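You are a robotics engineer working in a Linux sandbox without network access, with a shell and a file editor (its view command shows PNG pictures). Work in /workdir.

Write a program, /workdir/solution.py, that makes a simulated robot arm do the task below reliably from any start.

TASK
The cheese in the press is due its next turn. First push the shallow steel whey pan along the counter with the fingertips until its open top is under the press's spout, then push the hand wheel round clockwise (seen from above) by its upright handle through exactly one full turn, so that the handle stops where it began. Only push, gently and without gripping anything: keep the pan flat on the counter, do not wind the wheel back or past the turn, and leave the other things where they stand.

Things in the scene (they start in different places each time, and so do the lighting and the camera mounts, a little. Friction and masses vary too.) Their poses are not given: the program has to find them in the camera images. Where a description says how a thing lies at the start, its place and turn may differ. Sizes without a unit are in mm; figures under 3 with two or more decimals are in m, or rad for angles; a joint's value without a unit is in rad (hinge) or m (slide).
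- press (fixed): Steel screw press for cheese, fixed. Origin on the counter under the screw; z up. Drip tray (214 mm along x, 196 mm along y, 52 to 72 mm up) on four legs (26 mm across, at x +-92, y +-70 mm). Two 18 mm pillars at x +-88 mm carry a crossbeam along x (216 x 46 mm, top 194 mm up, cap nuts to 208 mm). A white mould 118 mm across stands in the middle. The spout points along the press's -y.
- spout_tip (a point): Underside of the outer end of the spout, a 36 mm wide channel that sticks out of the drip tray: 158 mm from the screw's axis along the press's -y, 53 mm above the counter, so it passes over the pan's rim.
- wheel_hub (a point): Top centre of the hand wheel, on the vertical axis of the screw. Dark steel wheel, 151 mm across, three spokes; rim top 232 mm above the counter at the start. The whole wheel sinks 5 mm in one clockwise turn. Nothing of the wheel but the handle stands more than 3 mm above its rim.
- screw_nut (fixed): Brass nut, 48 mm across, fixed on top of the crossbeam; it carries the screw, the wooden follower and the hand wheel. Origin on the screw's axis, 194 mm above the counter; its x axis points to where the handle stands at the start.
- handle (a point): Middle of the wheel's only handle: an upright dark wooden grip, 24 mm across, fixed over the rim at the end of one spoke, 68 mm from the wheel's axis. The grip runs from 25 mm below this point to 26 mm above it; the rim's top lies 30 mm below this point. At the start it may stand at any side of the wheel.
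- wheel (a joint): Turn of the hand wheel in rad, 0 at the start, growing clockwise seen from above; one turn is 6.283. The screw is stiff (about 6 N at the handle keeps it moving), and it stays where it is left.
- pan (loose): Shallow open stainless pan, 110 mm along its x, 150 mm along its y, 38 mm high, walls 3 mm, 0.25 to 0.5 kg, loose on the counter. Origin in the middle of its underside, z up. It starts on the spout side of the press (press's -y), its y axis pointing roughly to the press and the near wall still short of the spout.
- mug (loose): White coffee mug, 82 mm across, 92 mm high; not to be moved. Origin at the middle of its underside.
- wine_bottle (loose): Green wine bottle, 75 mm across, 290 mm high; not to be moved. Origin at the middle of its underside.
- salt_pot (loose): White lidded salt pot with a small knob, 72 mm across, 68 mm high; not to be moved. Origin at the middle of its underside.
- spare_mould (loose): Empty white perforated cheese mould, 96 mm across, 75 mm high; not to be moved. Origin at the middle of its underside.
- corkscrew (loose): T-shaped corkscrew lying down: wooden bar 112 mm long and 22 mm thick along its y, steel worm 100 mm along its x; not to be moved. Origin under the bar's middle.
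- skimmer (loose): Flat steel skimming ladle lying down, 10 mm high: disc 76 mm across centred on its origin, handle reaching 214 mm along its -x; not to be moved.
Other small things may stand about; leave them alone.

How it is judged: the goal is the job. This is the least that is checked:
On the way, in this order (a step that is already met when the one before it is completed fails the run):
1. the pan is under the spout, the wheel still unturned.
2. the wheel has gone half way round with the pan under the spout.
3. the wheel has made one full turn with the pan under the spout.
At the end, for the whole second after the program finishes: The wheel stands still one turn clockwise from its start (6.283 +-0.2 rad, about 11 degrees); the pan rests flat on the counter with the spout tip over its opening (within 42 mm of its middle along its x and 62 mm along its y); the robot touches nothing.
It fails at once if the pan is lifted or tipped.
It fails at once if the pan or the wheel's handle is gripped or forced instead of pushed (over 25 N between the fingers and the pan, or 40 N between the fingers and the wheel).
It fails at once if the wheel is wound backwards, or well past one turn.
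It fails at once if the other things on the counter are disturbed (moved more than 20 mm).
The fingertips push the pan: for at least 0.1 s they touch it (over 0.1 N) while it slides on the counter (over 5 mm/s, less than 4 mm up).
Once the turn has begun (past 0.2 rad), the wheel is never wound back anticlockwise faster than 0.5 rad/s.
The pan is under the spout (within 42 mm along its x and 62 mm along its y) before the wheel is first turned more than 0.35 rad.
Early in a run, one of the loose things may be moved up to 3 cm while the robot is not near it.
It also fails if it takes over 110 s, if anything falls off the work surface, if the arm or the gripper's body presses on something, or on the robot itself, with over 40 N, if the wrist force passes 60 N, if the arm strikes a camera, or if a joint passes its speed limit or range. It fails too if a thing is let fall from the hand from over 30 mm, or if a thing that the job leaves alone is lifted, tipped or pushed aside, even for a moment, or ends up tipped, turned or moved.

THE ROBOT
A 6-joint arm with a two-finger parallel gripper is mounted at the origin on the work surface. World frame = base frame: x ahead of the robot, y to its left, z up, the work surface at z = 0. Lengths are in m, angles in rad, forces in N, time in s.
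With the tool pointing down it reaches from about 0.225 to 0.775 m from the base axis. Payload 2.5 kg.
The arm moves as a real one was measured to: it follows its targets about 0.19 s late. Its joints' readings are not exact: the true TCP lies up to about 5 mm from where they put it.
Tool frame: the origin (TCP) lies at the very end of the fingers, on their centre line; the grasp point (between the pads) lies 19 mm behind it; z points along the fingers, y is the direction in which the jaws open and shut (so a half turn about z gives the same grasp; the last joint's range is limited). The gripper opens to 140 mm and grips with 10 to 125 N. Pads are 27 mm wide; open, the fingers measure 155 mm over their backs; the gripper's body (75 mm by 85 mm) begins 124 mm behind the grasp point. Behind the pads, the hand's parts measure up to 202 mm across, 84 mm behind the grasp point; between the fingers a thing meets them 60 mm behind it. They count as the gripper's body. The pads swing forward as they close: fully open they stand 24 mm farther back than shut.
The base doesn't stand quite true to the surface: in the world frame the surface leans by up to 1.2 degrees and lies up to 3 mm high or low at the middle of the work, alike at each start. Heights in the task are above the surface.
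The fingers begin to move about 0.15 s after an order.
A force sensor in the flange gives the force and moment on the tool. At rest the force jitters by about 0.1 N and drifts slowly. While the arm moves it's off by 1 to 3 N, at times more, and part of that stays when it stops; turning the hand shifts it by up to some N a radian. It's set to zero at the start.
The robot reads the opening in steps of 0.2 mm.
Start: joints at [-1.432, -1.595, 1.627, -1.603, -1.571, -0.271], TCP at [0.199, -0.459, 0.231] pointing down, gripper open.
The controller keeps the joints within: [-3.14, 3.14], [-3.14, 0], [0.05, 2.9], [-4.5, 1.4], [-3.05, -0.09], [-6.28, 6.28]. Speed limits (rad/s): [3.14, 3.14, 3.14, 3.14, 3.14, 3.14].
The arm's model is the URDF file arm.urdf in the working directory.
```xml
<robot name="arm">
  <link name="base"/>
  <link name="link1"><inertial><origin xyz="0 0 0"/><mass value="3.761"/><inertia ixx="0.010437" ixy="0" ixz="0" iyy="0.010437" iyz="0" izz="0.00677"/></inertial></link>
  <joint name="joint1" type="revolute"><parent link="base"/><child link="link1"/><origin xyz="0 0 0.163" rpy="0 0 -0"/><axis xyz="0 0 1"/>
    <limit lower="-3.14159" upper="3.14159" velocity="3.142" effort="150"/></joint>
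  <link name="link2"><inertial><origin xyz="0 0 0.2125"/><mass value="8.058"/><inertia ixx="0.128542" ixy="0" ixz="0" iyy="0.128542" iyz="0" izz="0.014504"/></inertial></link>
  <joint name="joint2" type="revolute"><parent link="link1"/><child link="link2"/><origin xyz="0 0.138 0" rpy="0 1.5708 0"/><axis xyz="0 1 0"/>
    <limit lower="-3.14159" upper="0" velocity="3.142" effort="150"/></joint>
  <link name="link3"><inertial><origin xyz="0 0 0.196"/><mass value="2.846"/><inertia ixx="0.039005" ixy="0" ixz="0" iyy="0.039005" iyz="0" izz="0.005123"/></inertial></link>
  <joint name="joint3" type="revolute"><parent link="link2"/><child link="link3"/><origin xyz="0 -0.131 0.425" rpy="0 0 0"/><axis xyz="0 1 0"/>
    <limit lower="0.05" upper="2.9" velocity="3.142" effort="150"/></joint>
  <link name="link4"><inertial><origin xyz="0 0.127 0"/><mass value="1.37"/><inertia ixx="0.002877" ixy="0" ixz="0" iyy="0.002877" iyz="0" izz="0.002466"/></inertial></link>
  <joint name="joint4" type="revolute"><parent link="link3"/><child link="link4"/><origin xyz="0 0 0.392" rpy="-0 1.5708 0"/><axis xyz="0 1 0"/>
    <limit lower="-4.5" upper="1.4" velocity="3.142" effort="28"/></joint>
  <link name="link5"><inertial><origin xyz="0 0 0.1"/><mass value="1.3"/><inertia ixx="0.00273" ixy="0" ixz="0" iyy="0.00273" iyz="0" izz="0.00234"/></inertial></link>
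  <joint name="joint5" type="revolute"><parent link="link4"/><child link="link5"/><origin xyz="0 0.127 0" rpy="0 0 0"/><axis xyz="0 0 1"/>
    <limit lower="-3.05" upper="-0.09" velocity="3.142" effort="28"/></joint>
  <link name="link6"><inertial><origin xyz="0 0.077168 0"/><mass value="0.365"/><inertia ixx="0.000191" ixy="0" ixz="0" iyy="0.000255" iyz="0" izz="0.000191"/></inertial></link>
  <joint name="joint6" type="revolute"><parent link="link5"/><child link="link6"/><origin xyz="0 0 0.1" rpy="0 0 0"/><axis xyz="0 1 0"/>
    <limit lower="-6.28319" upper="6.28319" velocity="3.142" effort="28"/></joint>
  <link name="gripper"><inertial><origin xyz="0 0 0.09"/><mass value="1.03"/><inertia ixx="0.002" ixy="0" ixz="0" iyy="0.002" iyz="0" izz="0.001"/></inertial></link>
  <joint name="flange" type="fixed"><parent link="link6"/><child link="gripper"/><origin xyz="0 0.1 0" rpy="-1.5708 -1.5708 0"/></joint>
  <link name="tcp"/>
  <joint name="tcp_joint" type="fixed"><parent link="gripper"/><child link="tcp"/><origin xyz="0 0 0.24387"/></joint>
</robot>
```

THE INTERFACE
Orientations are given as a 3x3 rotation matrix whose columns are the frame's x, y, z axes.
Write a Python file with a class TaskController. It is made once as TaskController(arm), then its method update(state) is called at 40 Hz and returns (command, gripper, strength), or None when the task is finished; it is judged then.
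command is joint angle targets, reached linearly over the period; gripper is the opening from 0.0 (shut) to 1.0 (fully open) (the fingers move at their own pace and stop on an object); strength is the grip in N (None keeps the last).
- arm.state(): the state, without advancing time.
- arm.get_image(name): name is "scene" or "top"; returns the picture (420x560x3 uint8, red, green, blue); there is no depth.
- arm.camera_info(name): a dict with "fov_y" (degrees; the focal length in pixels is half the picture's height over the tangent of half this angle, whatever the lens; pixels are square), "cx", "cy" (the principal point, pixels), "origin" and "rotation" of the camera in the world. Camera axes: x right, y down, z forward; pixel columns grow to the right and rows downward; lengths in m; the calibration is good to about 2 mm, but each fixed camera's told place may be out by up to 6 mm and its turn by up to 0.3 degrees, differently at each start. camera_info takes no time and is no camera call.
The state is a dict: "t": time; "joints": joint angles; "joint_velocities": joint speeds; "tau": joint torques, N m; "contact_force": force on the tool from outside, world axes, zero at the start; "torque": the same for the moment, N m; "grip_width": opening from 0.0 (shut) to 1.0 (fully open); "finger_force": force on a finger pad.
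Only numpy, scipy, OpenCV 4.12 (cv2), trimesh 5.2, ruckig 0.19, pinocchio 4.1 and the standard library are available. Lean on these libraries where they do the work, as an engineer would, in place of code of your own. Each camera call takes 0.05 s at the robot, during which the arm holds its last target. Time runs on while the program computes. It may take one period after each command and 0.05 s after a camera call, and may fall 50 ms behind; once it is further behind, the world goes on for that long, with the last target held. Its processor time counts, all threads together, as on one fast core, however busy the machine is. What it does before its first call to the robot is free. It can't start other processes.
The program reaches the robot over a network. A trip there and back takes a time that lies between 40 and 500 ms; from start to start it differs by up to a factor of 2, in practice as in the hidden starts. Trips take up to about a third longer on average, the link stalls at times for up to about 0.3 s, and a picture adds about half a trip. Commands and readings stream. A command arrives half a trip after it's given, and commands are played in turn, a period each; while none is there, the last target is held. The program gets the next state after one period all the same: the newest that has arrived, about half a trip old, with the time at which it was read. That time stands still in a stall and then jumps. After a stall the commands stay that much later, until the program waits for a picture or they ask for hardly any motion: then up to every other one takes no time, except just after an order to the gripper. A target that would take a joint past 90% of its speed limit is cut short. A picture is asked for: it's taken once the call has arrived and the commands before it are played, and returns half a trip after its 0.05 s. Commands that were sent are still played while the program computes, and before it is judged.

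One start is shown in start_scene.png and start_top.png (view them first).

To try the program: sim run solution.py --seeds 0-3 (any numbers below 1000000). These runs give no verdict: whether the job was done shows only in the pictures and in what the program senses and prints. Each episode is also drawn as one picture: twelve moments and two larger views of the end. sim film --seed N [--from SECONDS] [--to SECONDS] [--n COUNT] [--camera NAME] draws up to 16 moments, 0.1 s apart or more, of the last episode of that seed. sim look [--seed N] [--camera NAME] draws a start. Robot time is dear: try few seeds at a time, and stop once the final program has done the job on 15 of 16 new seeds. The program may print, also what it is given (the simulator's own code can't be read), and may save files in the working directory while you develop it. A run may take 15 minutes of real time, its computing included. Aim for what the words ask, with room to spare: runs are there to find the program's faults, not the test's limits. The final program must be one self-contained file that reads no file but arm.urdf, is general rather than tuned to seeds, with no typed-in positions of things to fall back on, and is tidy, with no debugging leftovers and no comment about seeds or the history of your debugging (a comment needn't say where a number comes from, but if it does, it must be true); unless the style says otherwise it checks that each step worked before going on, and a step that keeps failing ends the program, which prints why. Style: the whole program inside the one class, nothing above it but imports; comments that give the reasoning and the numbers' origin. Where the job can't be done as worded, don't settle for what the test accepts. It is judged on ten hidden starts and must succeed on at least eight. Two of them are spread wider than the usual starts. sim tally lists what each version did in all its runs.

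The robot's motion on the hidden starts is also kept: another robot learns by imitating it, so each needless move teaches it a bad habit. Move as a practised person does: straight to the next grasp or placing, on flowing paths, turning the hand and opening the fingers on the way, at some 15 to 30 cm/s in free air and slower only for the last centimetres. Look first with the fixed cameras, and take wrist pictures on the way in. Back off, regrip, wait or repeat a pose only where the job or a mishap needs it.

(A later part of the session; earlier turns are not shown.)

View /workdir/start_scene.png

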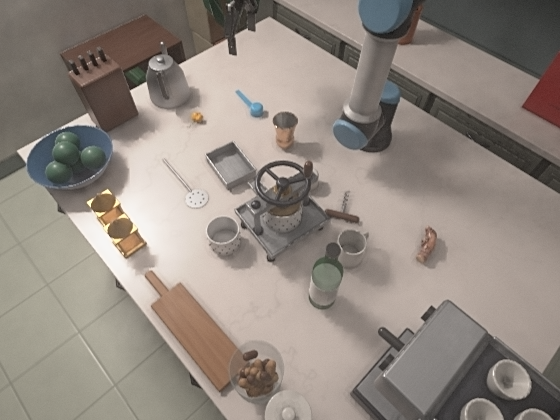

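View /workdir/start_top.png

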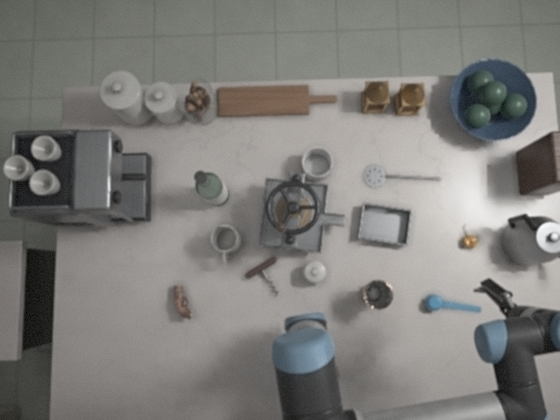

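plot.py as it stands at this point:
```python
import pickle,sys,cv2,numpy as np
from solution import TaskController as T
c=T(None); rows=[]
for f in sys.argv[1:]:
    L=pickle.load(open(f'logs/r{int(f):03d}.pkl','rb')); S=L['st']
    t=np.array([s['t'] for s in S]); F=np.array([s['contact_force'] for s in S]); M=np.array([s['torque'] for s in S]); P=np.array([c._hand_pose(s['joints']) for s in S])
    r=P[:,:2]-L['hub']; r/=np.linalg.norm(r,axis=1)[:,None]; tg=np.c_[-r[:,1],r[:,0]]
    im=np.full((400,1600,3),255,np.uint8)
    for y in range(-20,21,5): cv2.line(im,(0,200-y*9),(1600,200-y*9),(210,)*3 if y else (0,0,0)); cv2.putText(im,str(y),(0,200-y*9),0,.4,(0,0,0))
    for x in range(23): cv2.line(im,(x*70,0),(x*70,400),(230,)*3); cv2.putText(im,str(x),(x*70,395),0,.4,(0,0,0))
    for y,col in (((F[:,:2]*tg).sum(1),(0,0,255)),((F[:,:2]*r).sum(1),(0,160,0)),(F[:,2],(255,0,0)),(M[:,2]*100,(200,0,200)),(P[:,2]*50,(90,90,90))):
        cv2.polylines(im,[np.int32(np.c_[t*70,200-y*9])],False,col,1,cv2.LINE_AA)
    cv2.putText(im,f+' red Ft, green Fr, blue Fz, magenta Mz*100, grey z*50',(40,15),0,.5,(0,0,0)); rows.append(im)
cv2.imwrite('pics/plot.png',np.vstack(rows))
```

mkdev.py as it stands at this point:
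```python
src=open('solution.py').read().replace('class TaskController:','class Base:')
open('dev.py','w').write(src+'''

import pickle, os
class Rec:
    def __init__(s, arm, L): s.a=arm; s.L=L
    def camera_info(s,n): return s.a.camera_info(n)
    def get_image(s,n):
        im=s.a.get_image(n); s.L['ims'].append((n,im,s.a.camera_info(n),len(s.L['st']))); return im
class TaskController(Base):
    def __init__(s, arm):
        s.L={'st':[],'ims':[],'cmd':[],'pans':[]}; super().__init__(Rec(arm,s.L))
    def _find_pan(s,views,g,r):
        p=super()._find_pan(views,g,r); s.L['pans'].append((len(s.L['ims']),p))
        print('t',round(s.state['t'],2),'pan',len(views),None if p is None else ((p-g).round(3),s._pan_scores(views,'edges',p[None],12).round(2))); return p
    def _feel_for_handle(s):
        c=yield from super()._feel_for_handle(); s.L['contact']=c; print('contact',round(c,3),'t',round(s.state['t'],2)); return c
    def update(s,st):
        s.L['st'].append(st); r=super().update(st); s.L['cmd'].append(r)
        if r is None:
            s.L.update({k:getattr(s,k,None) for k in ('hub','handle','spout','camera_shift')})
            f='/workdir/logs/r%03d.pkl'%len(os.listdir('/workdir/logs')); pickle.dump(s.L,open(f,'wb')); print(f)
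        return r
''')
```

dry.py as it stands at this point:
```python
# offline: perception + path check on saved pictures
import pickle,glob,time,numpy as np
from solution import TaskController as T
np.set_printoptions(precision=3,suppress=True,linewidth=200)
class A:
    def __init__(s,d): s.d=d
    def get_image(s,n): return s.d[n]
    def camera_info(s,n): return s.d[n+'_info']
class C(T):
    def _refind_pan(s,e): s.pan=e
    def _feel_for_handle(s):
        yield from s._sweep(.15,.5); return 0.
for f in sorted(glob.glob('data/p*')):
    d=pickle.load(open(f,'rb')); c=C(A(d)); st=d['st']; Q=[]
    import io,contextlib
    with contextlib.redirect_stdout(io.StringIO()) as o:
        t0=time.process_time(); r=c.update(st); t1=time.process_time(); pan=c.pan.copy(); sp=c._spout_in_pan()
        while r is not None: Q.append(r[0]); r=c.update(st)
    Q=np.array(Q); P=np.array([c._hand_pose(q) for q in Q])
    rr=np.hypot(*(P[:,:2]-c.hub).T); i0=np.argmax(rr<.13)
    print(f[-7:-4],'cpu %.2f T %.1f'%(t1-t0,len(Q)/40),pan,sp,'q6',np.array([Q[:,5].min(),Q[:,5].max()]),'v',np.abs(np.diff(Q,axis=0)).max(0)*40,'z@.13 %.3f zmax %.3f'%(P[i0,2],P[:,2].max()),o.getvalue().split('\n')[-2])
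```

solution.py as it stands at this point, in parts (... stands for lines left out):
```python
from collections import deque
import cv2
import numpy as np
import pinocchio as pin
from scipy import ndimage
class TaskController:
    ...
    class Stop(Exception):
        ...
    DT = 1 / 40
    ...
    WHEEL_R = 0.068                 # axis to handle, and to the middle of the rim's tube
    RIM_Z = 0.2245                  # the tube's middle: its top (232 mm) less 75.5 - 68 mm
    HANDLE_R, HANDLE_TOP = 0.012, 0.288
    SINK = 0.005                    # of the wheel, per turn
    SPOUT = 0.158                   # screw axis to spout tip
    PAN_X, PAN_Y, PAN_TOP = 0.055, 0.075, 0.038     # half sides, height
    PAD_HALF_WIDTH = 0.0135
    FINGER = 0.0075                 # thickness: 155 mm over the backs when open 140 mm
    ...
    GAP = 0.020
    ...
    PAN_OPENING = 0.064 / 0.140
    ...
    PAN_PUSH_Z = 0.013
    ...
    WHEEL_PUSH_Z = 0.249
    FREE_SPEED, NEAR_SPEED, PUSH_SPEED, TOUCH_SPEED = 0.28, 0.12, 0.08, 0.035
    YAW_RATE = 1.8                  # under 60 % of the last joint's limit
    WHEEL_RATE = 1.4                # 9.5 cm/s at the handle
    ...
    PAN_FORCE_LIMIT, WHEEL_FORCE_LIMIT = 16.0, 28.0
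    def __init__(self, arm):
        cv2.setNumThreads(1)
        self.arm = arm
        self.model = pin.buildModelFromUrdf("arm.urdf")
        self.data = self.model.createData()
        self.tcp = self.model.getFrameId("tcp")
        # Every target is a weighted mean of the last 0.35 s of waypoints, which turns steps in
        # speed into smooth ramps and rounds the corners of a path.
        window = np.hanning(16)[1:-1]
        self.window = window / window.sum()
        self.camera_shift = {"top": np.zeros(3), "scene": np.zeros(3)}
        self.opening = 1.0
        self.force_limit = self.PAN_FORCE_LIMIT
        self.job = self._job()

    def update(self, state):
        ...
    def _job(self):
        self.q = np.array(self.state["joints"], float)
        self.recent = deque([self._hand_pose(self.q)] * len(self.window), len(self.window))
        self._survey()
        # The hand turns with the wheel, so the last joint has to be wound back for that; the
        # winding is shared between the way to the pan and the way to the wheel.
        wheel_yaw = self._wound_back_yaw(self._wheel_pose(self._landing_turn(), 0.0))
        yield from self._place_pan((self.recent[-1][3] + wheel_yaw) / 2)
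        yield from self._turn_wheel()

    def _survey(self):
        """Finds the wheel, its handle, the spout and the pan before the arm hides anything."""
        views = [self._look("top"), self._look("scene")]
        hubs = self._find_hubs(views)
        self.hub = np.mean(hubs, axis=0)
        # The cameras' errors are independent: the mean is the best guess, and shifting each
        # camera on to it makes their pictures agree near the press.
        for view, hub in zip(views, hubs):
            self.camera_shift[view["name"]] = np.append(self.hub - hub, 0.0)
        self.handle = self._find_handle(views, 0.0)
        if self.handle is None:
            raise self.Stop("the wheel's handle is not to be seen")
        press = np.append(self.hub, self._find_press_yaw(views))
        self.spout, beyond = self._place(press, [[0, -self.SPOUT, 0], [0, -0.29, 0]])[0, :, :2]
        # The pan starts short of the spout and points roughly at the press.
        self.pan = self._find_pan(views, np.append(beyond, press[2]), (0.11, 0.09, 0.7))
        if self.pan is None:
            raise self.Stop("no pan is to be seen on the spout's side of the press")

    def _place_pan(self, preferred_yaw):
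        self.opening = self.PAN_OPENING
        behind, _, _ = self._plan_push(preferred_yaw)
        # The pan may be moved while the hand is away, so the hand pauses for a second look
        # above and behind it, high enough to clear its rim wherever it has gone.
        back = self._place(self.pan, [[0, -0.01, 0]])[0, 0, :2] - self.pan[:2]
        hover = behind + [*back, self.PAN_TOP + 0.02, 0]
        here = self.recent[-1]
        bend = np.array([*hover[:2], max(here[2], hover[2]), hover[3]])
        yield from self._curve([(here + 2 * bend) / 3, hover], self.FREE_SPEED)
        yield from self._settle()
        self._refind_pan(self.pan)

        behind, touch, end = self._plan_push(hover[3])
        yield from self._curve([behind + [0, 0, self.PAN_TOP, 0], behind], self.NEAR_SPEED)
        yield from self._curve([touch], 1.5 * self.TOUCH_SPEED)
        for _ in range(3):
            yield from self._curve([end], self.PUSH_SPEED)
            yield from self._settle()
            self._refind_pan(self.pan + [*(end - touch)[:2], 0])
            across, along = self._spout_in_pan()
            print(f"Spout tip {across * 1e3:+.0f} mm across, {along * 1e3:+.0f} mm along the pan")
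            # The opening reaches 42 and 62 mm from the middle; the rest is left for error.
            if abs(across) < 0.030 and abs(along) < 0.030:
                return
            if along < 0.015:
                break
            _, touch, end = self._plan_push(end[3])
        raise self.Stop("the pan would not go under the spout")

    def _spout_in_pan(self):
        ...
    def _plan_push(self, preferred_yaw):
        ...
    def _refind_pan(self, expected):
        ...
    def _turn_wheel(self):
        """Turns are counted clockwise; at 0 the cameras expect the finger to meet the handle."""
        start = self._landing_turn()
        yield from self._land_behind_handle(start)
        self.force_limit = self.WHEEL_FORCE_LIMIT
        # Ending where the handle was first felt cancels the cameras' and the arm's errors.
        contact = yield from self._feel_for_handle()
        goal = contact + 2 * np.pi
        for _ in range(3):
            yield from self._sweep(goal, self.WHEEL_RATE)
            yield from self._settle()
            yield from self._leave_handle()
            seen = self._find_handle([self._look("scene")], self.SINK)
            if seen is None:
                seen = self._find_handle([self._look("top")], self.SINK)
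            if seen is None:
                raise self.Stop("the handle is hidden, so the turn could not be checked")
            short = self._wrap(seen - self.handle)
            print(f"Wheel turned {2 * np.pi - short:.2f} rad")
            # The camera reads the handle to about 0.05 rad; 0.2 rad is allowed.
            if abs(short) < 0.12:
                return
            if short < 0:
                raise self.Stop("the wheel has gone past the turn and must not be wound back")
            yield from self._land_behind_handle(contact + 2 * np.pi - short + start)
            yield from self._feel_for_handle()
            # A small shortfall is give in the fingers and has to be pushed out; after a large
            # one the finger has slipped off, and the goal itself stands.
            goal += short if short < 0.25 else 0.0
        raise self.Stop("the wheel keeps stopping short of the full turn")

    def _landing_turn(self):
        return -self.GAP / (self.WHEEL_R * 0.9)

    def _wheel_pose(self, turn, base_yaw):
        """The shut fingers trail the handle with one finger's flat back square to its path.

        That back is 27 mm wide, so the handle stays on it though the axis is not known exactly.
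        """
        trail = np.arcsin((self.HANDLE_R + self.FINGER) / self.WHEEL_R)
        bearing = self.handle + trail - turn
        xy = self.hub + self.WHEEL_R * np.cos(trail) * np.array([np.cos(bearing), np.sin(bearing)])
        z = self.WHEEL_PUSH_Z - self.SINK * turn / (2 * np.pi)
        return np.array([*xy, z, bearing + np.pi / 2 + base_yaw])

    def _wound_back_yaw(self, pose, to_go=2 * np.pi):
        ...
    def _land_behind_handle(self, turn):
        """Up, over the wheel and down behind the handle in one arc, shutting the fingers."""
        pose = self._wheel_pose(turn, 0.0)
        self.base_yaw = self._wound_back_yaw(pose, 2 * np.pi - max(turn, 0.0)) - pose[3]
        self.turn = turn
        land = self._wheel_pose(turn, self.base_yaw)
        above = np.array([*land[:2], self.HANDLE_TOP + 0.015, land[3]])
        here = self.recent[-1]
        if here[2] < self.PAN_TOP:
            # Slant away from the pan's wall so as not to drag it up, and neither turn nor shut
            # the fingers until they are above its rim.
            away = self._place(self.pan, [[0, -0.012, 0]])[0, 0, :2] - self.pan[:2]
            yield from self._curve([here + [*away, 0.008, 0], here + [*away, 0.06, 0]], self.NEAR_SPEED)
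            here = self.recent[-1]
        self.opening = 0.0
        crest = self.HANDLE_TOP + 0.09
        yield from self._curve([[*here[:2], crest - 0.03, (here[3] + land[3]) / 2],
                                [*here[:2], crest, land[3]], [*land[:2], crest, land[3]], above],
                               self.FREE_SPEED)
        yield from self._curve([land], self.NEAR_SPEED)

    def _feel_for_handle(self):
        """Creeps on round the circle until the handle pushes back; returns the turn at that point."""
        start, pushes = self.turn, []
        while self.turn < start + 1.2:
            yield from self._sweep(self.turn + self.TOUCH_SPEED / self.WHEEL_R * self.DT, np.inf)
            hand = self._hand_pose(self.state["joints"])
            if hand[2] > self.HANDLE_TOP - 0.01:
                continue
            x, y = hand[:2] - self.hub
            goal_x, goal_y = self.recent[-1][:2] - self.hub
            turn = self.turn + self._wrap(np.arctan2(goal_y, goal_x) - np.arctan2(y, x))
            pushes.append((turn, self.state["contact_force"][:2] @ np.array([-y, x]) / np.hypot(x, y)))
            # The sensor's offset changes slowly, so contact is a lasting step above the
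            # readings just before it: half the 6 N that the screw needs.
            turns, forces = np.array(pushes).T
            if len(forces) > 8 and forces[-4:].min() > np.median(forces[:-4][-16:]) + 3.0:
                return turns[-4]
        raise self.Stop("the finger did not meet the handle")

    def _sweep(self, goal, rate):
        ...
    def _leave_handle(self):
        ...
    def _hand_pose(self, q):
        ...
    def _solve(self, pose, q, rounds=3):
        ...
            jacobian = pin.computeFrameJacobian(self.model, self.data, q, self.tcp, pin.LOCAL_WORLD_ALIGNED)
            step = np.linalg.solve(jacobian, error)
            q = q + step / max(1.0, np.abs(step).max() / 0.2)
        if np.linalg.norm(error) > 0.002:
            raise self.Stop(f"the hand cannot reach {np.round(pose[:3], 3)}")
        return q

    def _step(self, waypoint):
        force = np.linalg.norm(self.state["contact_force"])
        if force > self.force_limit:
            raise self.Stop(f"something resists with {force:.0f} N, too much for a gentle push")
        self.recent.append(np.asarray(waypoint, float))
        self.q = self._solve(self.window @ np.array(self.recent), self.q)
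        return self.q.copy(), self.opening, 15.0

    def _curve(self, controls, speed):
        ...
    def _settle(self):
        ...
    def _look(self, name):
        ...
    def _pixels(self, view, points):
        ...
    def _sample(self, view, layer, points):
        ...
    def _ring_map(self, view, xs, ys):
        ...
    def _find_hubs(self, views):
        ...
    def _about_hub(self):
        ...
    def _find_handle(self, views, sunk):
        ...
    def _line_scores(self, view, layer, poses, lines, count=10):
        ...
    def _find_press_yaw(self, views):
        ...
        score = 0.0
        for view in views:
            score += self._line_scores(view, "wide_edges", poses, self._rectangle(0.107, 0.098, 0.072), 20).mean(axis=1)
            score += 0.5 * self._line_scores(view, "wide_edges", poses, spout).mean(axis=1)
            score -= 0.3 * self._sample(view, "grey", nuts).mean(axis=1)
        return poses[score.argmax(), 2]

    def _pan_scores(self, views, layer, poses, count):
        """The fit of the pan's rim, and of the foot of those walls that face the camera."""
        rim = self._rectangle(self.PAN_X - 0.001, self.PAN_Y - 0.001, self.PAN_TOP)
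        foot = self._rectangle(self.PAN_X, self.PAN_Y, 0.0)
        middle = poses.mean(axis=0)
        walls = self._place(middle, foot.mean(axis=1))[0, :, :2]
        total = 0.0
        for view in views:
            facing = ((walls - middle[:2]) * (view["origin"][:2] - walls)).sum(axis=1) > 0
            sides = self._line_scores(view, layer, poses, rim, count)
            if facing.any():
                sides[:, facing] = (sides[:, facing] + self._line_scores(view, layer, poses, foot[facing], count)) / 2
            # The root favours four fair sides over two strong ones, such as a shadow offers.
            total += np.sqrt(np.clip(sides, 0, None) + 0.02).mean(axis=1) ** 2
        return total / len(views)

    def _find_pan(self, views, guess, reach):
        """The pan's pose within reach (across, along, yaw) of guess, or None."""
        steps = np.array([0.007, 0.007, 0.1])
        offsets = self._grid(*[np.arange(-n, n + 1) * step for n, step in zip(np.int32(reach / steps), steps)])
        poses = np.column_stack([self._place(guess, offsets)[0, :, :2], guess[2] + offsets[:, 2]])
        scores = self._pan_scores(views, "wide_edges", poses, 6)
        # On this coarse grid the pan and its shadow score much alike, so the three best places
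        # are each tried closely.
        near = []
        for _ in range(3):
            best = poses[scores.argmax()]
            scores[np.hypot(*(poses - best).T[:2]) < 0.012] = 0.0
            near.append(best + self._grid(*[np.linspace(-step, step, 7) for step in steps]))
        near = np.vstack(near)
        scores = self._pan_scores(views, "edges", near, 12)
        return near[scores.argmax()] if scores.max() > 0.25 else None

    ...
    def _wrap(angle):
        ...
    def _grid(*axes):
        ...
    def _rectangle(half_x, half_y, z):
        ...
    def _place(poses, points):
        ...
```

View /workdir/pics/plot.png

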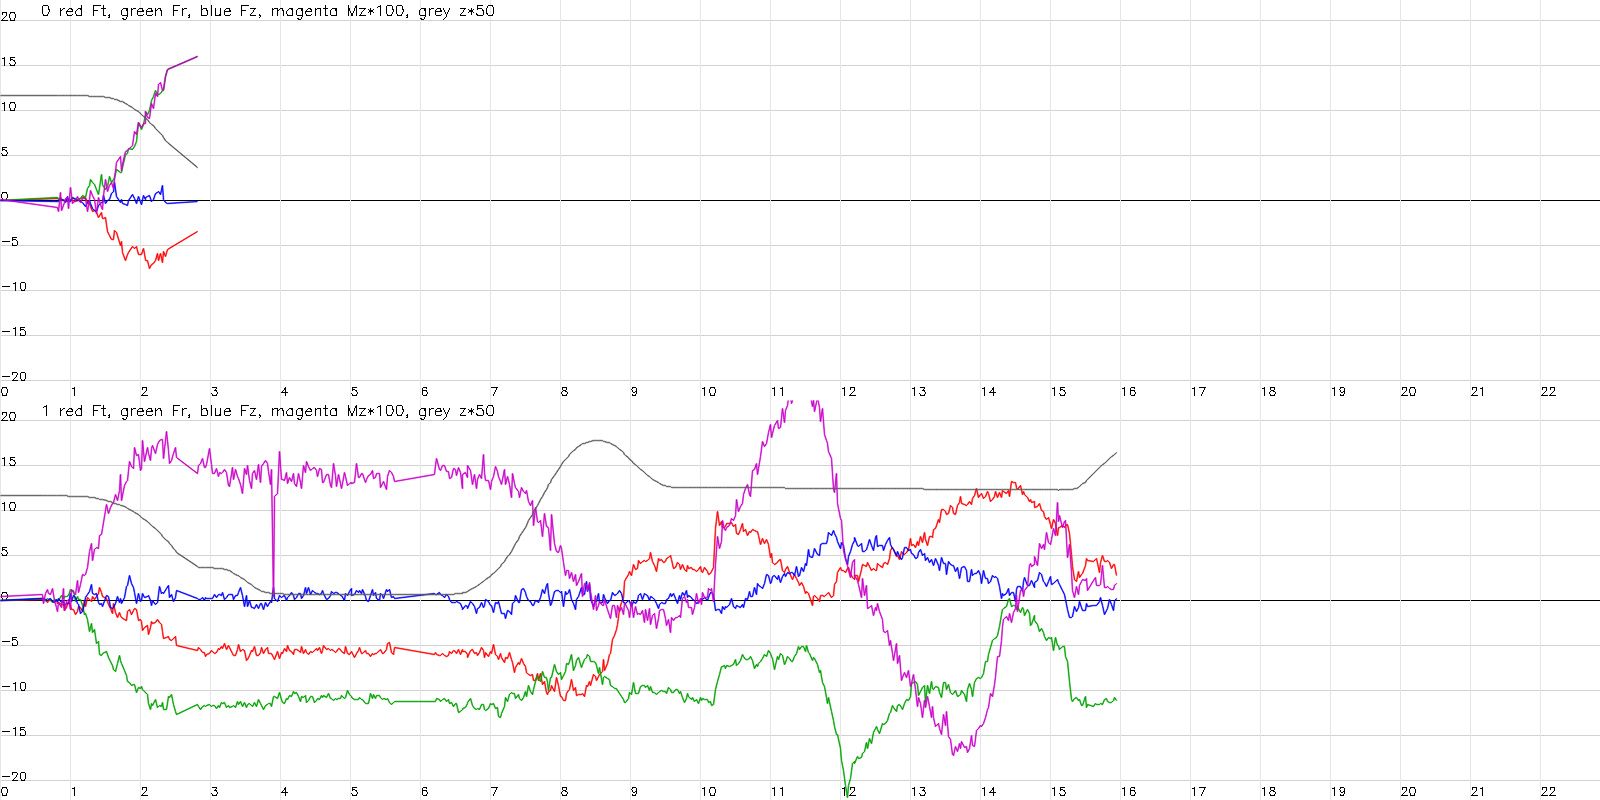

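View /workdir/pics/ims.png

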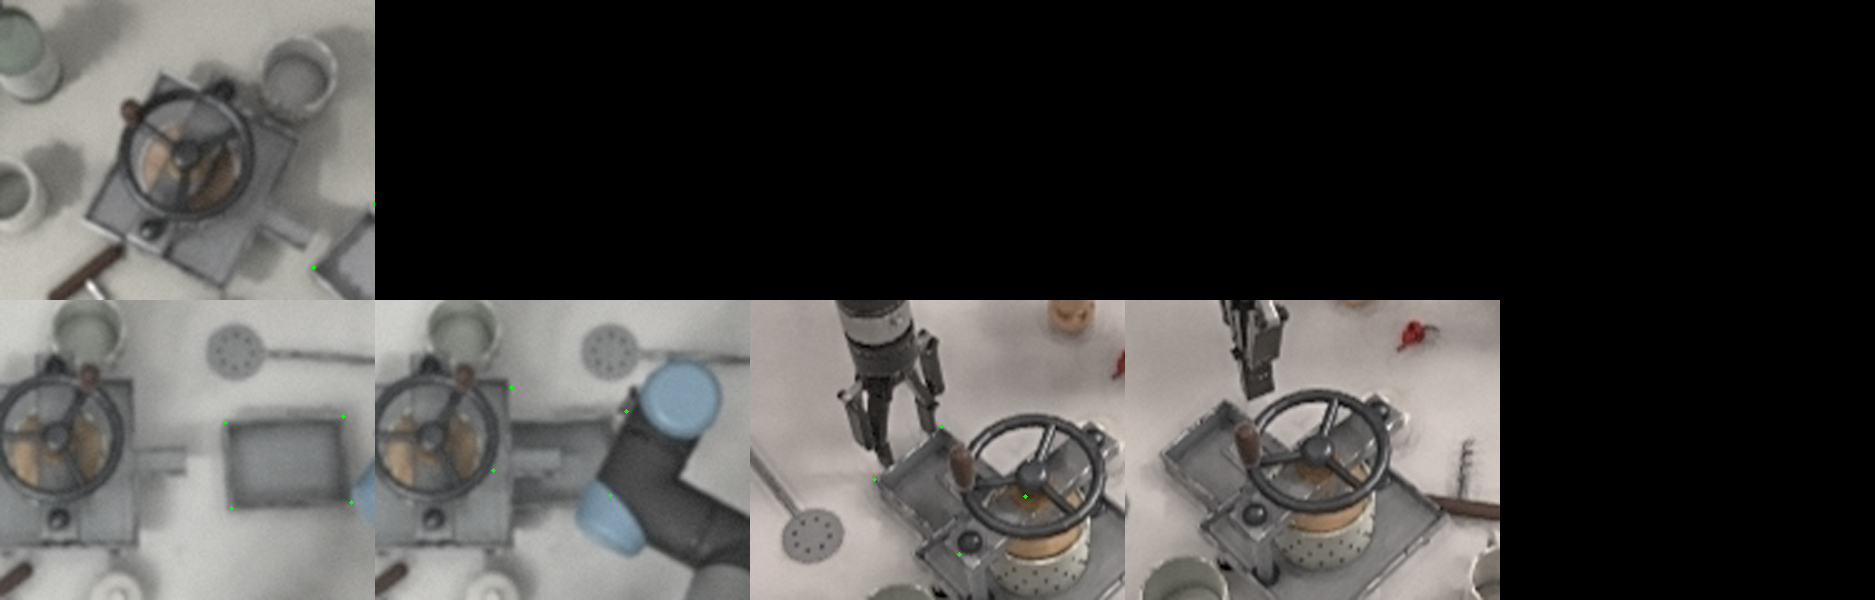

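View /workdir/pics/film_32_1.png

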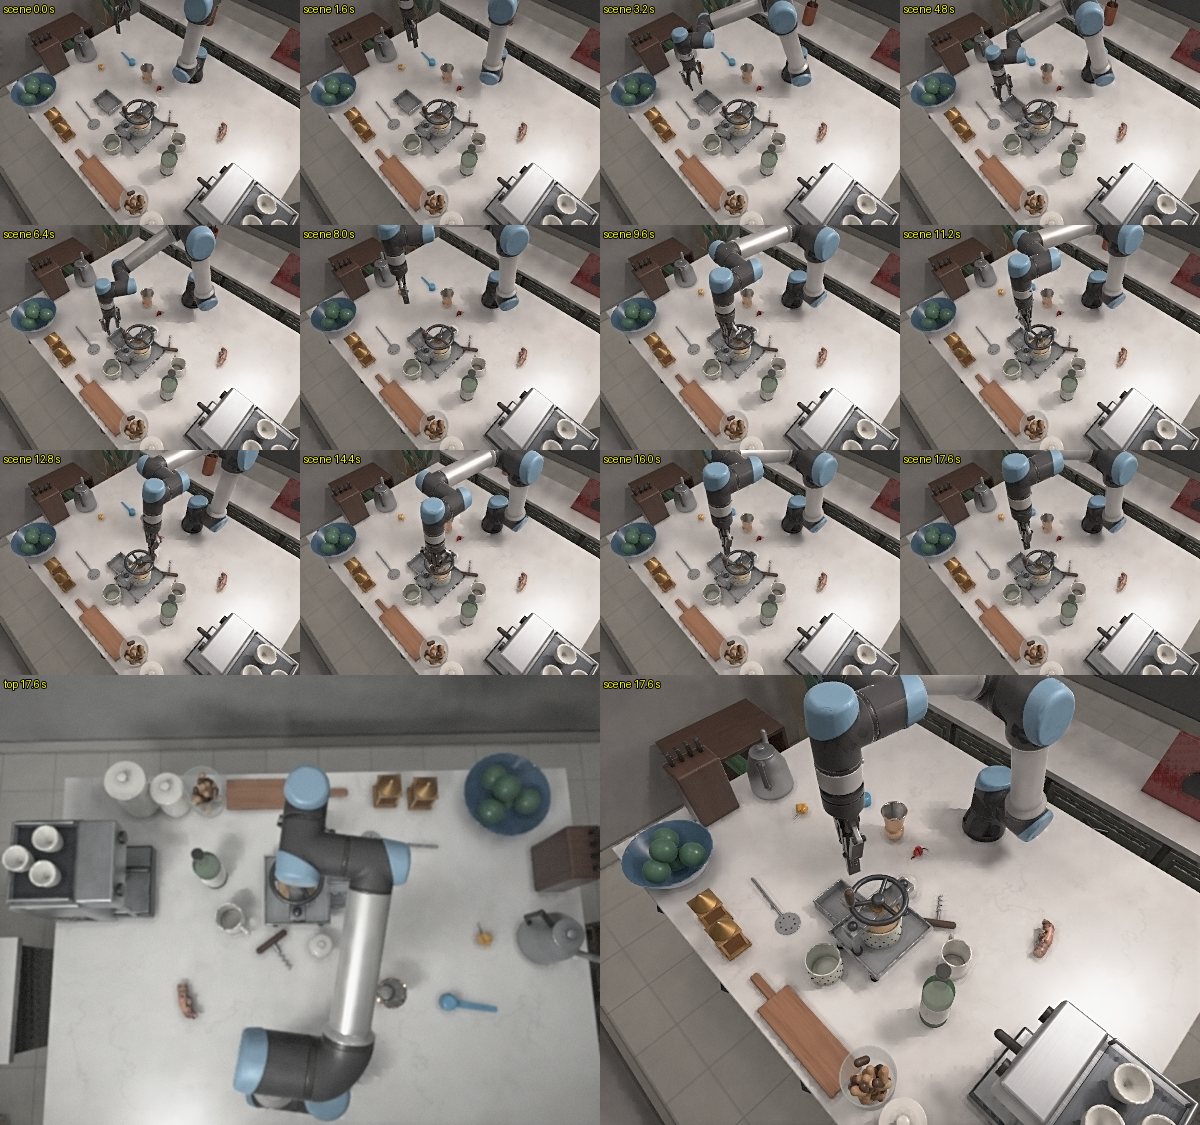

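```bash
cd /workdir; python - <<'E'
s=open('plot.py').read()
s=s.replace("    r=P[:,:2]","""    Z=F[:,0]+1j*F[:,1]; u=np.exp(1j*P[:,3])-np.exp(1j*P[0,3]); n=np.argmax(P[:,2]<.05) or len(P)
    b=np.vdot(u[:n],Z[:n])/np.vdot(u[:n],u[:n]); Z=Z-b*u; F[:,0]=Z.real; F[:,1]=Z.imag; print(f,b)
    r=P[:,:2]""")
open('plot.py','w').write(s)
E
python plot.py 0 1; sim film --seed 1 --from 10.5 --to 14.5 --n 12
```

View /workdir/pics/plot.png

```text
0 (-5.676325289152988-7.98644922665356j)
1 (-1.5507216560810935+6.593212738325566j)
picture: /workdir/pics/part_0_1.png
```

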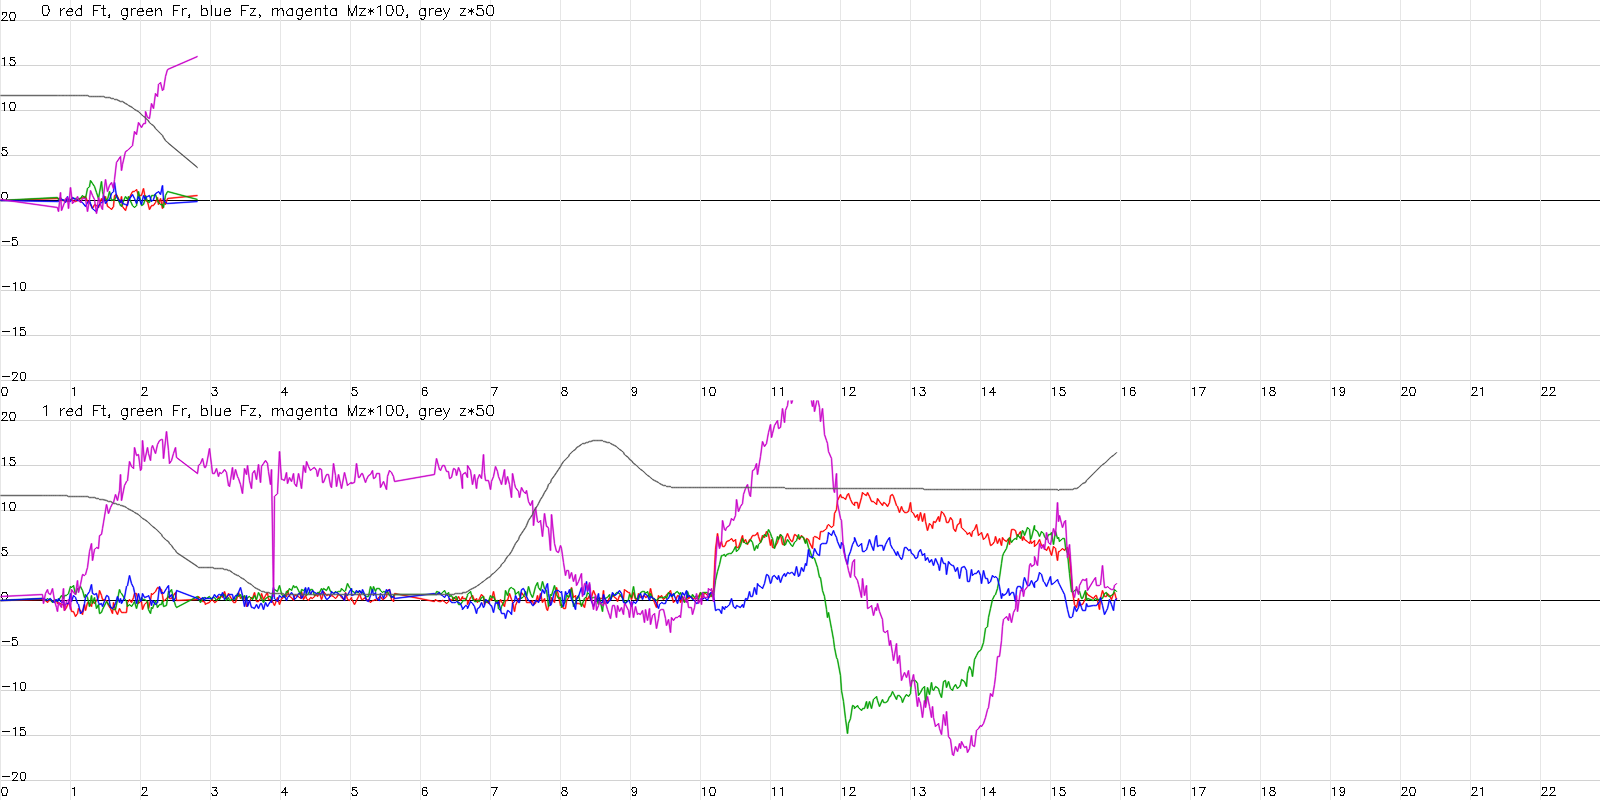

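```bash
cd /workdir; cat > an.py <<'E'
import pickle,sys,numpy as np
from solution import TaskController as T
np.set_printoptions(precision=3,suppress=True,linewidth=200)
c=T(None)
for f in sys.argv[2:]:
    L=pickle.load(open(f'logs/r{int(f):03d}.pkl','rb')); S=L['st']
    t=np.array([s['t'] for s in S]); F=np.array([s['contact_force'] for s in S]); M=np.array([s['torque'] for s in S]); P=np.array([c._hand_pose(s['joints']) for s in S])
    u=np.exp(1j*P[:,3])-np.exp(1j*P[0,3]); top=P[:,2].argmax(); n=top+25
    A=np.c_[u.real,u.imag]; W=np.c_[F,M]; co=np.linalg.lstsq(A[:n],W[:n],rcond=None)[0]; W=W-A@co
    print(f,'resid',W[:n].std(0))
    F,M=W[:,:3],W[:,3:]; k=np.where((np.arange(len(t))>n)&(np.linalg.norm(F,axis=1)>4))[0][3:-3]
    r=P[:,:2]-L['hub']; tq=r[:,0]*F[:,1]-r[:,1]*F[:,0]+M[:,2]
    X=np.c_[F[k,1],-F[k,0],np.ones(len(k))]; e=np.linalg.lstsq(X,tq[k],rcond=None)[0]; print(' hub err, T',e,'rms',np.std(X@e-tq[k]),'peakF',np.linalg.norm(F[k],axis=1).max())
    if sys.argv[1]=='v':
      for i in k[::8]:
        y=np.array([np.cos(P[i,3]),np.sin(P[i,3])]); y*=np.sign(y@F[i,:2]); x=np.array([y[1],-y[0]])
        N,Fx=F[i,:2]@y,F[i,:2]@x
        print('%.2f N %.1f Fx %.1f Fz %.1f Mz %.3f Mx %.2f My %.2f  lever %.3f  T %.3f'%(t[i],N,Fx,F[i,2],M[i,2],M[i,:2]@x,M[i,:2]@y,M[i,:2]@x/N,tq[i]-X[list(k).index(i),:2]@e[:2]))
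E
python an.py v 1
```

View /workdir/pics/part_0_1.png

```text
1 resid [0.593 0.62  0.708 0.08  0.034 0.012]
 hub err, T [ 0.001 -0.008  0.452] rms 0.04040023565936901 peakF 19.24894278706107
10.30 N 6.9 Fx 4.5 Fz -1.7 Mz 0.041 Mx 1.96 My -1.07  lever 0.283  T 0.431
10.50 N 7.1 Fx 5.5 Fz -1.1 Mz 0.059 Mx 1.92 My -1.58  lever 0.269  T 0.454
10.70 N 7.1 Fx 6.0 Fz 0.8 Mz 0.070 Mx 1.99 My -1.75  lever 0.281  T 0.455
10.89 N 7.4 Fx 6.3 Fz 1.0 Mz 0.107 Mx 2.04 My -2.09  lever 0.274  T 0.511
11.10 N 6.6 Fx 6.5 Fz 2.1 Mz 0.101 Mx 2.00 My -2.05  lever 0.303  T 0.459
11.30 N 6.6 Fx 5.5 Fz 2.8 Mz 0.095 Mx 1.90 My -2.02  lever 0.290  T 0.462
11.50 N 6.3 Fx 5.7 Fz 3.8 Mz 0.082 Mx 1.87 My -1.72  lever 0.298  T 0.445
11.70 N 6.6 Fx 2.0 Fz 4.7 Mz 0.056 Mx 2.03 My -0.56  lever 0.309  T 0.439
11.90 N 8.0 Fx -4.8 Fz 7.6 Mz -0.039 Mx 2.48 My 1.44  lever 0.309  T 0.404
12.10 N 11.2 Fx -15.2 Fz 3.8 Mz -0.122 Mx 3.23 My 4.26  lever 0.289  T 0.448
12.30 N 10.9 Fx -12.6 Fz 6.2 Mz -0.147 Mx 3.13 My 3.68  lever 0.286  T 0.435
12.50 N 10.4 Fx -11.1 Fz 6.8 Mz -0.138 Mx 3.13 My 3.67  lever 0.302  T 0.436
12.70 N 10.5 Fx -10.9 Fz 6.9 Mz -0.157 Mx 3.07 My 3.53  lever 0.291  T 0.456
12.89 N 9.7 Fx -11.6 Fz 4.7 Mz -0.165 Mx 2.95 My 3.31  lever 0.303  T 0.419
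13.10 N 9.4 Fx -9.5 Fz 4.7 Mz -0.165 Mx 2.82 My 3.27  lever 0.302  T 0.433
13.30 N 8.1 Fx -9.3 Fz 4.5 Mz -0.149 Mx 2.71 My 3.16  lever 0.334  T 0.390
13.50 N 9.1 Fx -9.0 Fz 4.1 Mz -0.130 Mx 2.61 My 3.00  lever 0.287  T 0.504
13.70 N 8.5 Fx -9.7 Fz 2.4 Mz -0.128 Mx 2.50 My 2.96  lever 0.295  T 0.482
13.89 N 7.7 Fx -8.5 Fz 2.7 Mz -0.115 Mx 2.35 My 2.43  lever 0.307  T 0.454
14.10 N 7.5 Fx -3.0 Fz 2.3 Mz -0.067 Mx 2.12 My 1.05  lever 0.283  T 0.476
14.30 N 6.4 Fx 4.0 Fz 0.1 Mz 0.009 Mx 1.97 My -1.05  lever 0.308  T 0.423
14.50 N 8.2 Fx 6.7 Fz -0.2 Mz 0.035 Mx 1.97 My -1.92  lever 0.240  T 0.532
14.70 N 6.7 Fx 7.6 Fz 1.5 Mz 0.066 Mx 1.95 My -2.01  lever 0.292  T 0.438
14.90 N 6.6 Fx 7.1 Fz 1.9 Mz 0.066 Mx 1.95 My -2.03  lever 0.297  T 0.422
15.10 N 4.8 Fx 6.5 Fz 2.1 Mz 0.094 Mx 1.73 My -2.03  lever 0.358  T 0.345
```

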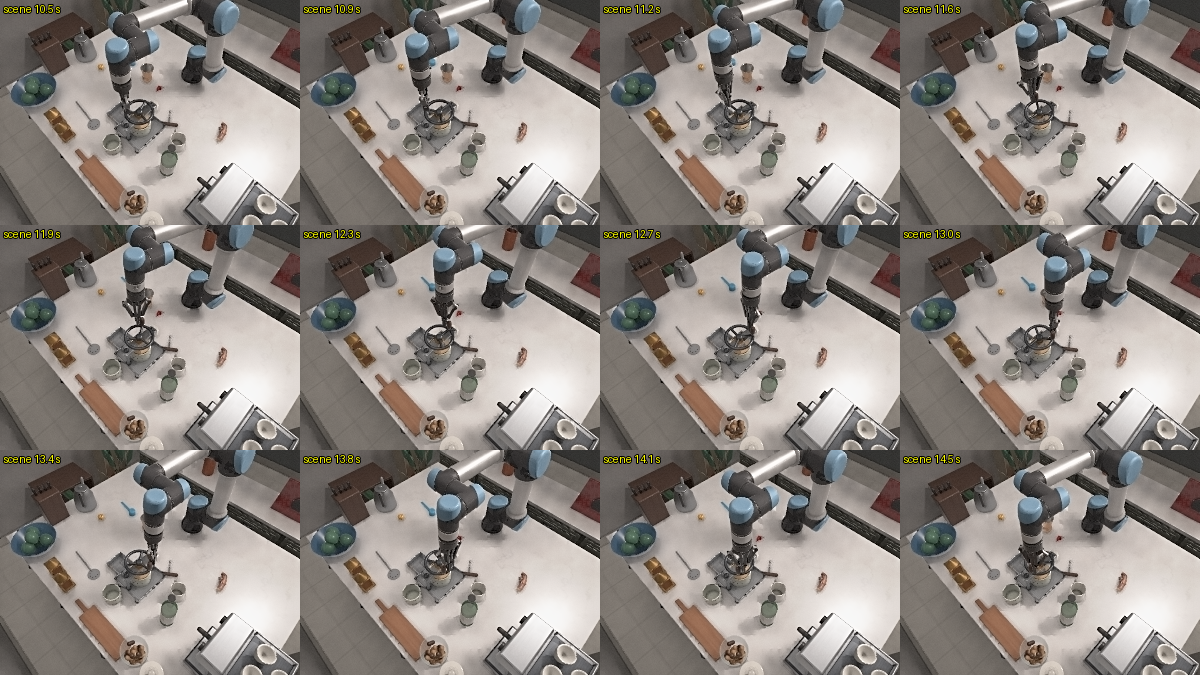

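```bash
cd /workdir; python - <<'E'
s=open('solution.py').read()
def rep(a,b):
    global s
    assert s.count(a)==1,a
    s=s.replace(a,b)
rep('''        """The shut fingers trail the handle with one finger's flat back square to its path.

        That back is 27 mm wide, so the handle stays on it though the axis is not known exactly.
        """
        trail = np.arcsin((self.HANDLE_R + self.FINGER) / self.WHEEL_R)
        bearing = self.handle + trail - turn
        xy = self.hub + self.WHEEL_R * np.cos(trail) * np.array([np.cos(bearing), np.sin(bearing)])
        z = self.WHEEL_PUSH_Z - self.SINK * turn / (2 * np.pi)
        return np.array([*xy, z, bearing + np.pi / 2 + base_yaw])
''','''        """The shut fingers trail the handle and push it with one finger's flat back.

        That back is 27 mm wide, so the handle stays on it though the axis is not known exactly.
        Its plane passes through the axis, so the handle's rubbing along it does not brake the wheel.
        """
        trail = np.arcsin(self.HANDLE_R / self.WHEEL_R)
        bearing = self.handle + trail - turn
        tip = [self.WHEEL_R * np.cos(trail), self.FINGER, self.WHEEL_PUSH_Z - self.SINK * turn / (2 * np.pi)]
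        return np.append(self._place([*self.hub, bearing], [tip]), bearing + np.pi / 2 + base_yaw)
''')
rep('''        force = np.linalg.norm(self.state["contact_force"])
''','''        force = np.linalg.norm(self._force())
''')
rep('''self.state["contact_force"][:2] @''','''self._force()[:2] @''')
rep('''    def _step(self, waypoint):
''','''    def _force(self):
        """The force on the hand, less the sensor's offset.

        The offset (up to 10 N in trials) turns with the hand and was zeroed in the starting pose.
        With horizontal vectors as complex numbers it reads offset * (heading - first heading),
        which is fitted by least squares as long as the hand is known to touch nothing.
        """
        fx, fy, fz = self.state["contact_force"]
        swing = np.exp(1j * self._hand_pose(self.state["joints"])[3]) - np.exp(1j * self.first_yaw)
        level = fx + 1j * fy - swing * self.offset_fit[0] / self.offset_fit[1]
        if self.in_free_air:
            self.offset_fit += [(fx + 1j * fy) * np.conj(swing), abs(swing) ** 2]
        return np.array([level.real, level.imag, fz])

    def _step(self, waypoint):
''')
rep('''        self.force_limit = self.PAN_FORCE_LIMIT
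''','''        self.force_limit = self.PAN_FORCE_LIMIT
        self.offset_fit = np.array([0, 0.1], complex)
        self.in_free_air = True
''')
rep('''        self._survey()
''','''        self.first_yaw = self.recent[-1][3]
        self._survey()
''')
rep('''        self._refind_pan(self.pan)

''','''        self._refind_pan(self.pan)
        self.in_free_air = False

''')
rep('''        crest = self.HANDLE_TOP + 0.09
''','''        self.in_free_air = True
        crest = self.HANDLE_TOP + 0.09
''')
rep('''        yield from self._curve([land], self.NEAR_SPEED)
''','''        self.in_free_air = False
        yield from self._curve([land], self.NEAR_SPEED)
''')
rep('''        press = np.append(self.hub, self._find_press_yaw(views))
        self.spout, beyond = self._place(press,''','''        self.press = np.append(self.hub, self._find_press_yaw(views))
        self.spout, beyond = self._place(self.press,''')
rep("np.append(beyond, press[2])","np.append(beyond, self.press[2])")
rep('''        self.press = np.append''','''        # Each camera's reading is later compared with its own, which cancels its bias.
        self.handle_seen = {view["name"]: self._find_handle([view], 0.0) for view in views}
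        self.press = np.append''')
rep('''            seen = self._find_handle([self._look("scene")], self.SINK)
            if seen is None:
                seen = self._find_handle([self._look("top")], self.SINK)
            if seen is None:
                raise self.Stop("the handle is hidden, so the turn could not be checked")
            short = self._wrap(seen - self.handle)
''','''            short = self._shortfall()
''')
rep('''    def _landing_turn(self):
''','''    def _shortfall(self):
        """How far the handle stands short of where it began."""
        for name in ("scene", "top"):
            before, now = self.handle_seen[name], self._find_handle([self._look(name)], self.SINK)
            if now is not None:
                sound = before is not None and abs(self._wrap(before - self.handle)) < 0.1
                return self._wrap(now - (before if sound else self.handle))
        raise self.Stop("the handle is hidden, so the turn could not be checked")

    def _landing_turn(self):
''')
rep('''    def _pan_scores(self''','''    def _blank_hidden(self, view):
        """A copy of view without edges where the tray, the wheel or the arm would hide the pan."""
        clear = np.ones(view["grey"].shape, np.float32)
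        tray = np.vstack([self._rectangle(0.111, 0.102, z)[:, 0] for z in (0.052, 0.072)])
        wheel = self._place(self._about_hub()[::15], [[0.08, 0, self.RIM_Z]])[:, 0]
        for body in (self._place(self.press, tray)[0], wheel):
            cv2.fillConvexPoly(clear, cv2.convexHull(np.int32(np.round(self._pixels(view, body)))), 0)
        # From the elbow to the knuckles the arm is roughly a tube of 5 cm radius.
        knuckles = self._hand_pose(self.q)[:3] + [0, 0, 0.12]
        chain = np.array([self.data.oMi[joint].translation for joint in (3, 4, 5, 6)] + [knuckles])
        ends = np.int32(self._pixels(view, chain)).tolist()
        for point, a, b in zip(chain, ends, ends[1:]):
            cv2.line(clear, a, b, 0, int(0.1 * view["focal"] / np.linalg.norm(point - view["origin"])))
        return view | {layer: view[layer] * clear[..., None] for layer in ("edges", "wide_edges")}

    def _pan_scores(self''')
rep('''        steps = np.array([0.007''','''        views = [self._blank_hidden(view) for view in views]
        steps = np.array([0.007''')
rep("scores.max() > 0.25","scores.max() > 0.08")
open('solution.py','w').write(s)
s=open('mkdev.py').read()
s=s.replace("s._pan_scores(views,'edges'","s._pan_scores([s._blank_hidden(v) for v in views],'edges'")
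s=s.replace("    def _feel","""    def _refind_pan(s,e):
        s.L.setdefault('exp',[]).append((len(s.L['ims']),e,s.q))
        super()._refind_pan(e)
        if s.L.get('both',1) and len(s.L['exp'])==2 and s.L['ims'][-1][0]=='top': s._look('scene')
    def _feel""",1).replace("'camera_shift')","'camera_shift','press')")
s=s.replace("""f='/workdir/logs/r%03d.pkl'%len(os.listdir('/workdir/logs')); pickle.dump(s.L,open(f,'wb'))""","""i=0
            while os.path.exists(f:='/workdir/logs/r%03d.pkl'%i): i+=1
            pickle.dump(s.L,open(f,'wb'))""")
open('mkdev.py','w').write(s)
E
python mkdev.py; python dry.py | cut -c1-60,150-; sim run dev.py --seeds 2-7 | sed 's/array//g; s/, dtype=float32//'
```

```text
000 cpu 0.24 T 14.0 [ 0.501 -0.07  -0.427] [-0.011  0.107] qrned 6.28 rad
001 cpu 0.16 T 14.3 [ 0.563 -0.213  0.   ] [0.002 0.13 ] q6 ed 6.28 rad
002 cpu 0.16 T 14.2 [ 0.603 -0.264  0.051] [-0.01   0.132] qrned 6.28 rad
003 cpu 0.16 T 13.8 [ 0.422 -0.115 -0.738] [-0.026  0.101] qrned 6.30 rad
004 cpu 0.16 T 13.8 [ 0.457 -0.211 -0.271] [0.014 0.101] q6 ed 6.27 rad
005 cpu 0.17 T 14.2 [ 0.506 -0.194 -0.009] [0.02  0.126] q6 ed 6.32 rad
006 cpu 0.16 T 14.4 [ 0.567 -0.107 -0.116] [-0.027  0.115] qrned 6.32 rad
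007 cpu 0.17 T 13.8 [ 0.515 -0.205 -0.365] [-0.021  0.114] qrned 6.28 rad
008 cpu 0.16 T 14.3 [ 0.554 -0.093  0.059] [-0.002  0.119] qrned 6.30 rad
009 cpu 0.17 T 13.7 [ 0.451 -0.225 -0.384] [-0.024  0.112] qrned 6.28 rad
010 cpu 0.17 T 13.9 [ 0.435 -0.224 -0.46 ] [-0.     0.121] qrned 6.30 rad
011 cpu 0.17 T 14.1 [ 0.538 -0.131 -0.067] [0.003 0.102] q6 ed 6.28 rad
012 cpu 0.16 T 13.7 [ 0.461 -0.162 -0.227] [-0.018  0.108] qrned 6.30 rad
013 cpu 0.17 T 14.2 [ 0.542 -0.234 -0.11 ] [-0.025  0.112] qrned 6.32 rad
014 cpu 0.16 T 13.8 [ 0.45  -0.179 -0.235] [0.019 0.103] q6 ed 6.30 rad
015 cpu 0.17 T 14.1 [ 0.497 -0.072  0.167] [0.002 0.108] q6 ed 6.27 rad
016 cpu 0.16 T 14.2 [ 0.551 -0.26   0.046] [0.035 0.105] q6 ed 6.30 rad
017 cpu 0.17 T 14.6 [ 0.586 -0.284  0.014] [-0.003  0.126] qrned 6.32 rad
018 cpu 0.17 T 14.6 [ 0.529 -0.088 -0.128] [0.021 0.127] q6 ed 6.30 rad
019 cpu 0.15 T 13.9 [ 0.435 -0.156 -0.625] [0.001 0.107] q6 ed 6.32 rad
020 cpu 0.16 T 14.0 [ 0.568 -0.216 -0.411] [-0.034  0.115] qrned 6.28 rad
021 cpu 0.16 T 14.2 [ 0.571 -0.155 -0.04 ] [-0.01   0.115] qrned 6.28 rad
022 cpu 0.16 T 14.2 [ 0.467 -0.174 -0.146] [-0.005  0.12 ] qrned 6.32 rad
023 cpu 0.17 T 13.7 [ 0.428 -0.198 -0.625] [-0.016  0.121] qrned 6.32 rad
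024 cpu 0.16 T 14.5 [ 0.529 -0.148  0.183] [0.043 0.119] q6 ed 6.30 rad
025 cpu 0.17 T 13.8 [ 0.482 -0.218 -0.086] [-0.011  0.108] qrned 6.23 rad
026 cpu 0.16 T 14.0 [ 0.534 -0.233  0.003] [-0.008  0.122] qrned 6.27 rad
027 cpu 0.17 T 13.9 [ 0.541 -0.092  0.008] [-0.006  0.106] qrned 6.28 rad
seed 2: ran (17.11 s, 0.24 s of it while the program computed)
  peaks (forces smoothed over 0.04 s; joint_speed as a share of its limit): {'wrist_N': 14.52, 'joint_speed': 0.54}
  printed:
    t 0.0 pan 2 (([-0.004,  0.027, -0.2  ]), ([0.65]))
    t 2.42 pan 1 (([-0.005, -0.004,  0.033]), ([0.61]))
    t 5.33 pan 1 (([0.009, 0.037, 0.033]), ([0.14]))
    t 5.33 pan 2 (([0.001, 0.013, 0.067]), ([0.17]))
    Spout tip +3 mm across, -12 mm along the pan
    contact -0.042 t 9.82
    Wheel turned 6.28 rad
    /workdir/logs/r004.pkl
seed 3: ran (18.14 s, 0.35 s of it while the program computed)
  peaks (forces smoothed over 0.04 s; joint_speed as a share of its limit): {'wrist_N': 10.63, 'joint_speed': 0.5}
  printed:
    t 0.0 pan 2 (([0.014, 0.   , 0.033]), ([0.74]))
    t 2.68 pan 1 (([-0.022, -0.022,  0.   ]), ([0.64]))
    t 2.68 pan 2 (([0., 0., 0.]), ([0.73]))
    t 6.33 pan 1 (([ 0.013,  0.031, -0.3  ]), ([0.21]))
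    t 6.33 pan 2 (([-0.005,  0.007,  0.033]), ([0.2]))
    Spout tip +4 mm across, -7 mm along the pan
    contact -0.086 t 10.79
    Wheel turned 6.25 rad
    /workdir/logs/r005.pkl
seed 4: ran (17.36 s, 0.32 s of it while the program computed)
  peaks (forces smoothed over 0.04 s; joint_speed as a share of its limit): {'wrist_N': 13.25, 'joint_speed': 0.5}
  printed:
    t 0.0 pan 2 (([ 0.022,  0.011, -0.033]), ([0.48]))
    t 2.38 pan 1 (([-0.015,  0.003,  0.1  ]), ([0.56]))
    t 2.38 pan 2 (([-0.007, -0.002,  0.033]), ([0.5]))
    t 5.78 pan 1 (([-0.016, -0.015,  0.067]), ([0.15]))
    t 5.78 pan 2 (([-0.007,  0.   ,  0.033]), ([0.14]))
    Spout tip +7 mm across, +2 mm along the pan
    contact -0.164 t 10.06
    Wheel turned 6.25 rad
    /workdir/logs/r003.pkl
seed 5: ran (17.13 s, 0.32 s of it while the program computed)
  peaks (forces smoothed over 0.04 s; joint_speed as a share of its limit): {'wrist_N': 11.82, 'joint_speed': 0.55}
  printed:
    t 0.0 pan 2 (([-0.027,  0.038, -0.167]), ([0.56]))
    t 2.29 pan 1 (([ 0.008, -0.029, -0.033]), ([0.47]))
    t 2.29 pan 2 (([ 0.007, -0.002,  0.033]), ([0.54]))
    t 5.41 pan 1 (([-0.005,  0.035,  0.033]), ([0.18]))
    t 5.41 pan 2 (([-0.002,  0.005,  0.   ]), ([0.19]))
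    Spout tip +3 mm across, -4 mm along the pan
    contact -0.067 t 9.79
    Wheel turned 6.25 rad
    /workdir/logs/r002.pkl
seed 6: ran (17.52 s, 0.15 s of it while the program computed)
  peaks (forces smoothed over 0.04 s; joint_speed as a share of its limit): {'wrist_N': 11.41, 'joint_speed': 0.5}
  printed:
    t 0.0 pan 2 (([0.006, 0.003, 0.2  ]), ([0.52]))
    t 2.44 pan 1 (([0., 0., 0.]), ([0.48]))
    t 5.77 pan 1 (([-0.005,  0.007,  0.   ]), ([0.14]))
    Spout tip +5 mm across, -7 mm along the pan
    contact -0.084 t 10.06
    Wheel turned 6.27 rad
    /workdir/logs/r006.pkl
seed 7: ran (17.92 s, 0.21 s of it while the program computed)
  peaks (forces smoothed over 0.04 s; joint_speed as a share of its limit): {'wrist_N': 12.87, 'joint_speed': 0.5}
  printed:
    t 0.0 pan 2 (([ 0.011,  0.014, -0.133]), ([0.7]))
    t 2.55 pan 1 (([0.   , 0.002, 0.   ]), ([0.72]))
    t 5.65 pan 1 (([ 0.004, -0.014,  0.   ]), ([0.16]))
    t 5.65 pan 2 (([0.003, 0.002, 0.   ]), ([0.2]))
    Spout tip -3 mm across, -3 mm along the pan
    contact 0.073 t 10.44
    Wheel turned 6.23 rad
    /workdir/logs/r007.pkl
seed 2 drawn, picture: /workdir/pics/film_38_2.png
seed 3 drawn, picture: /workdir/pics/film_38_3.png
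seed 4 drawn, picture: /workdir/pics/film_38_4.png
seed 5 drawn, picture: /workdir/pics/film_38_5.png
seed 6 drawn, picture: /workdir/pics/film_38_6.png
seed 7 drawn, picture: /workdir/pics/film_38_7.png
6 run
```

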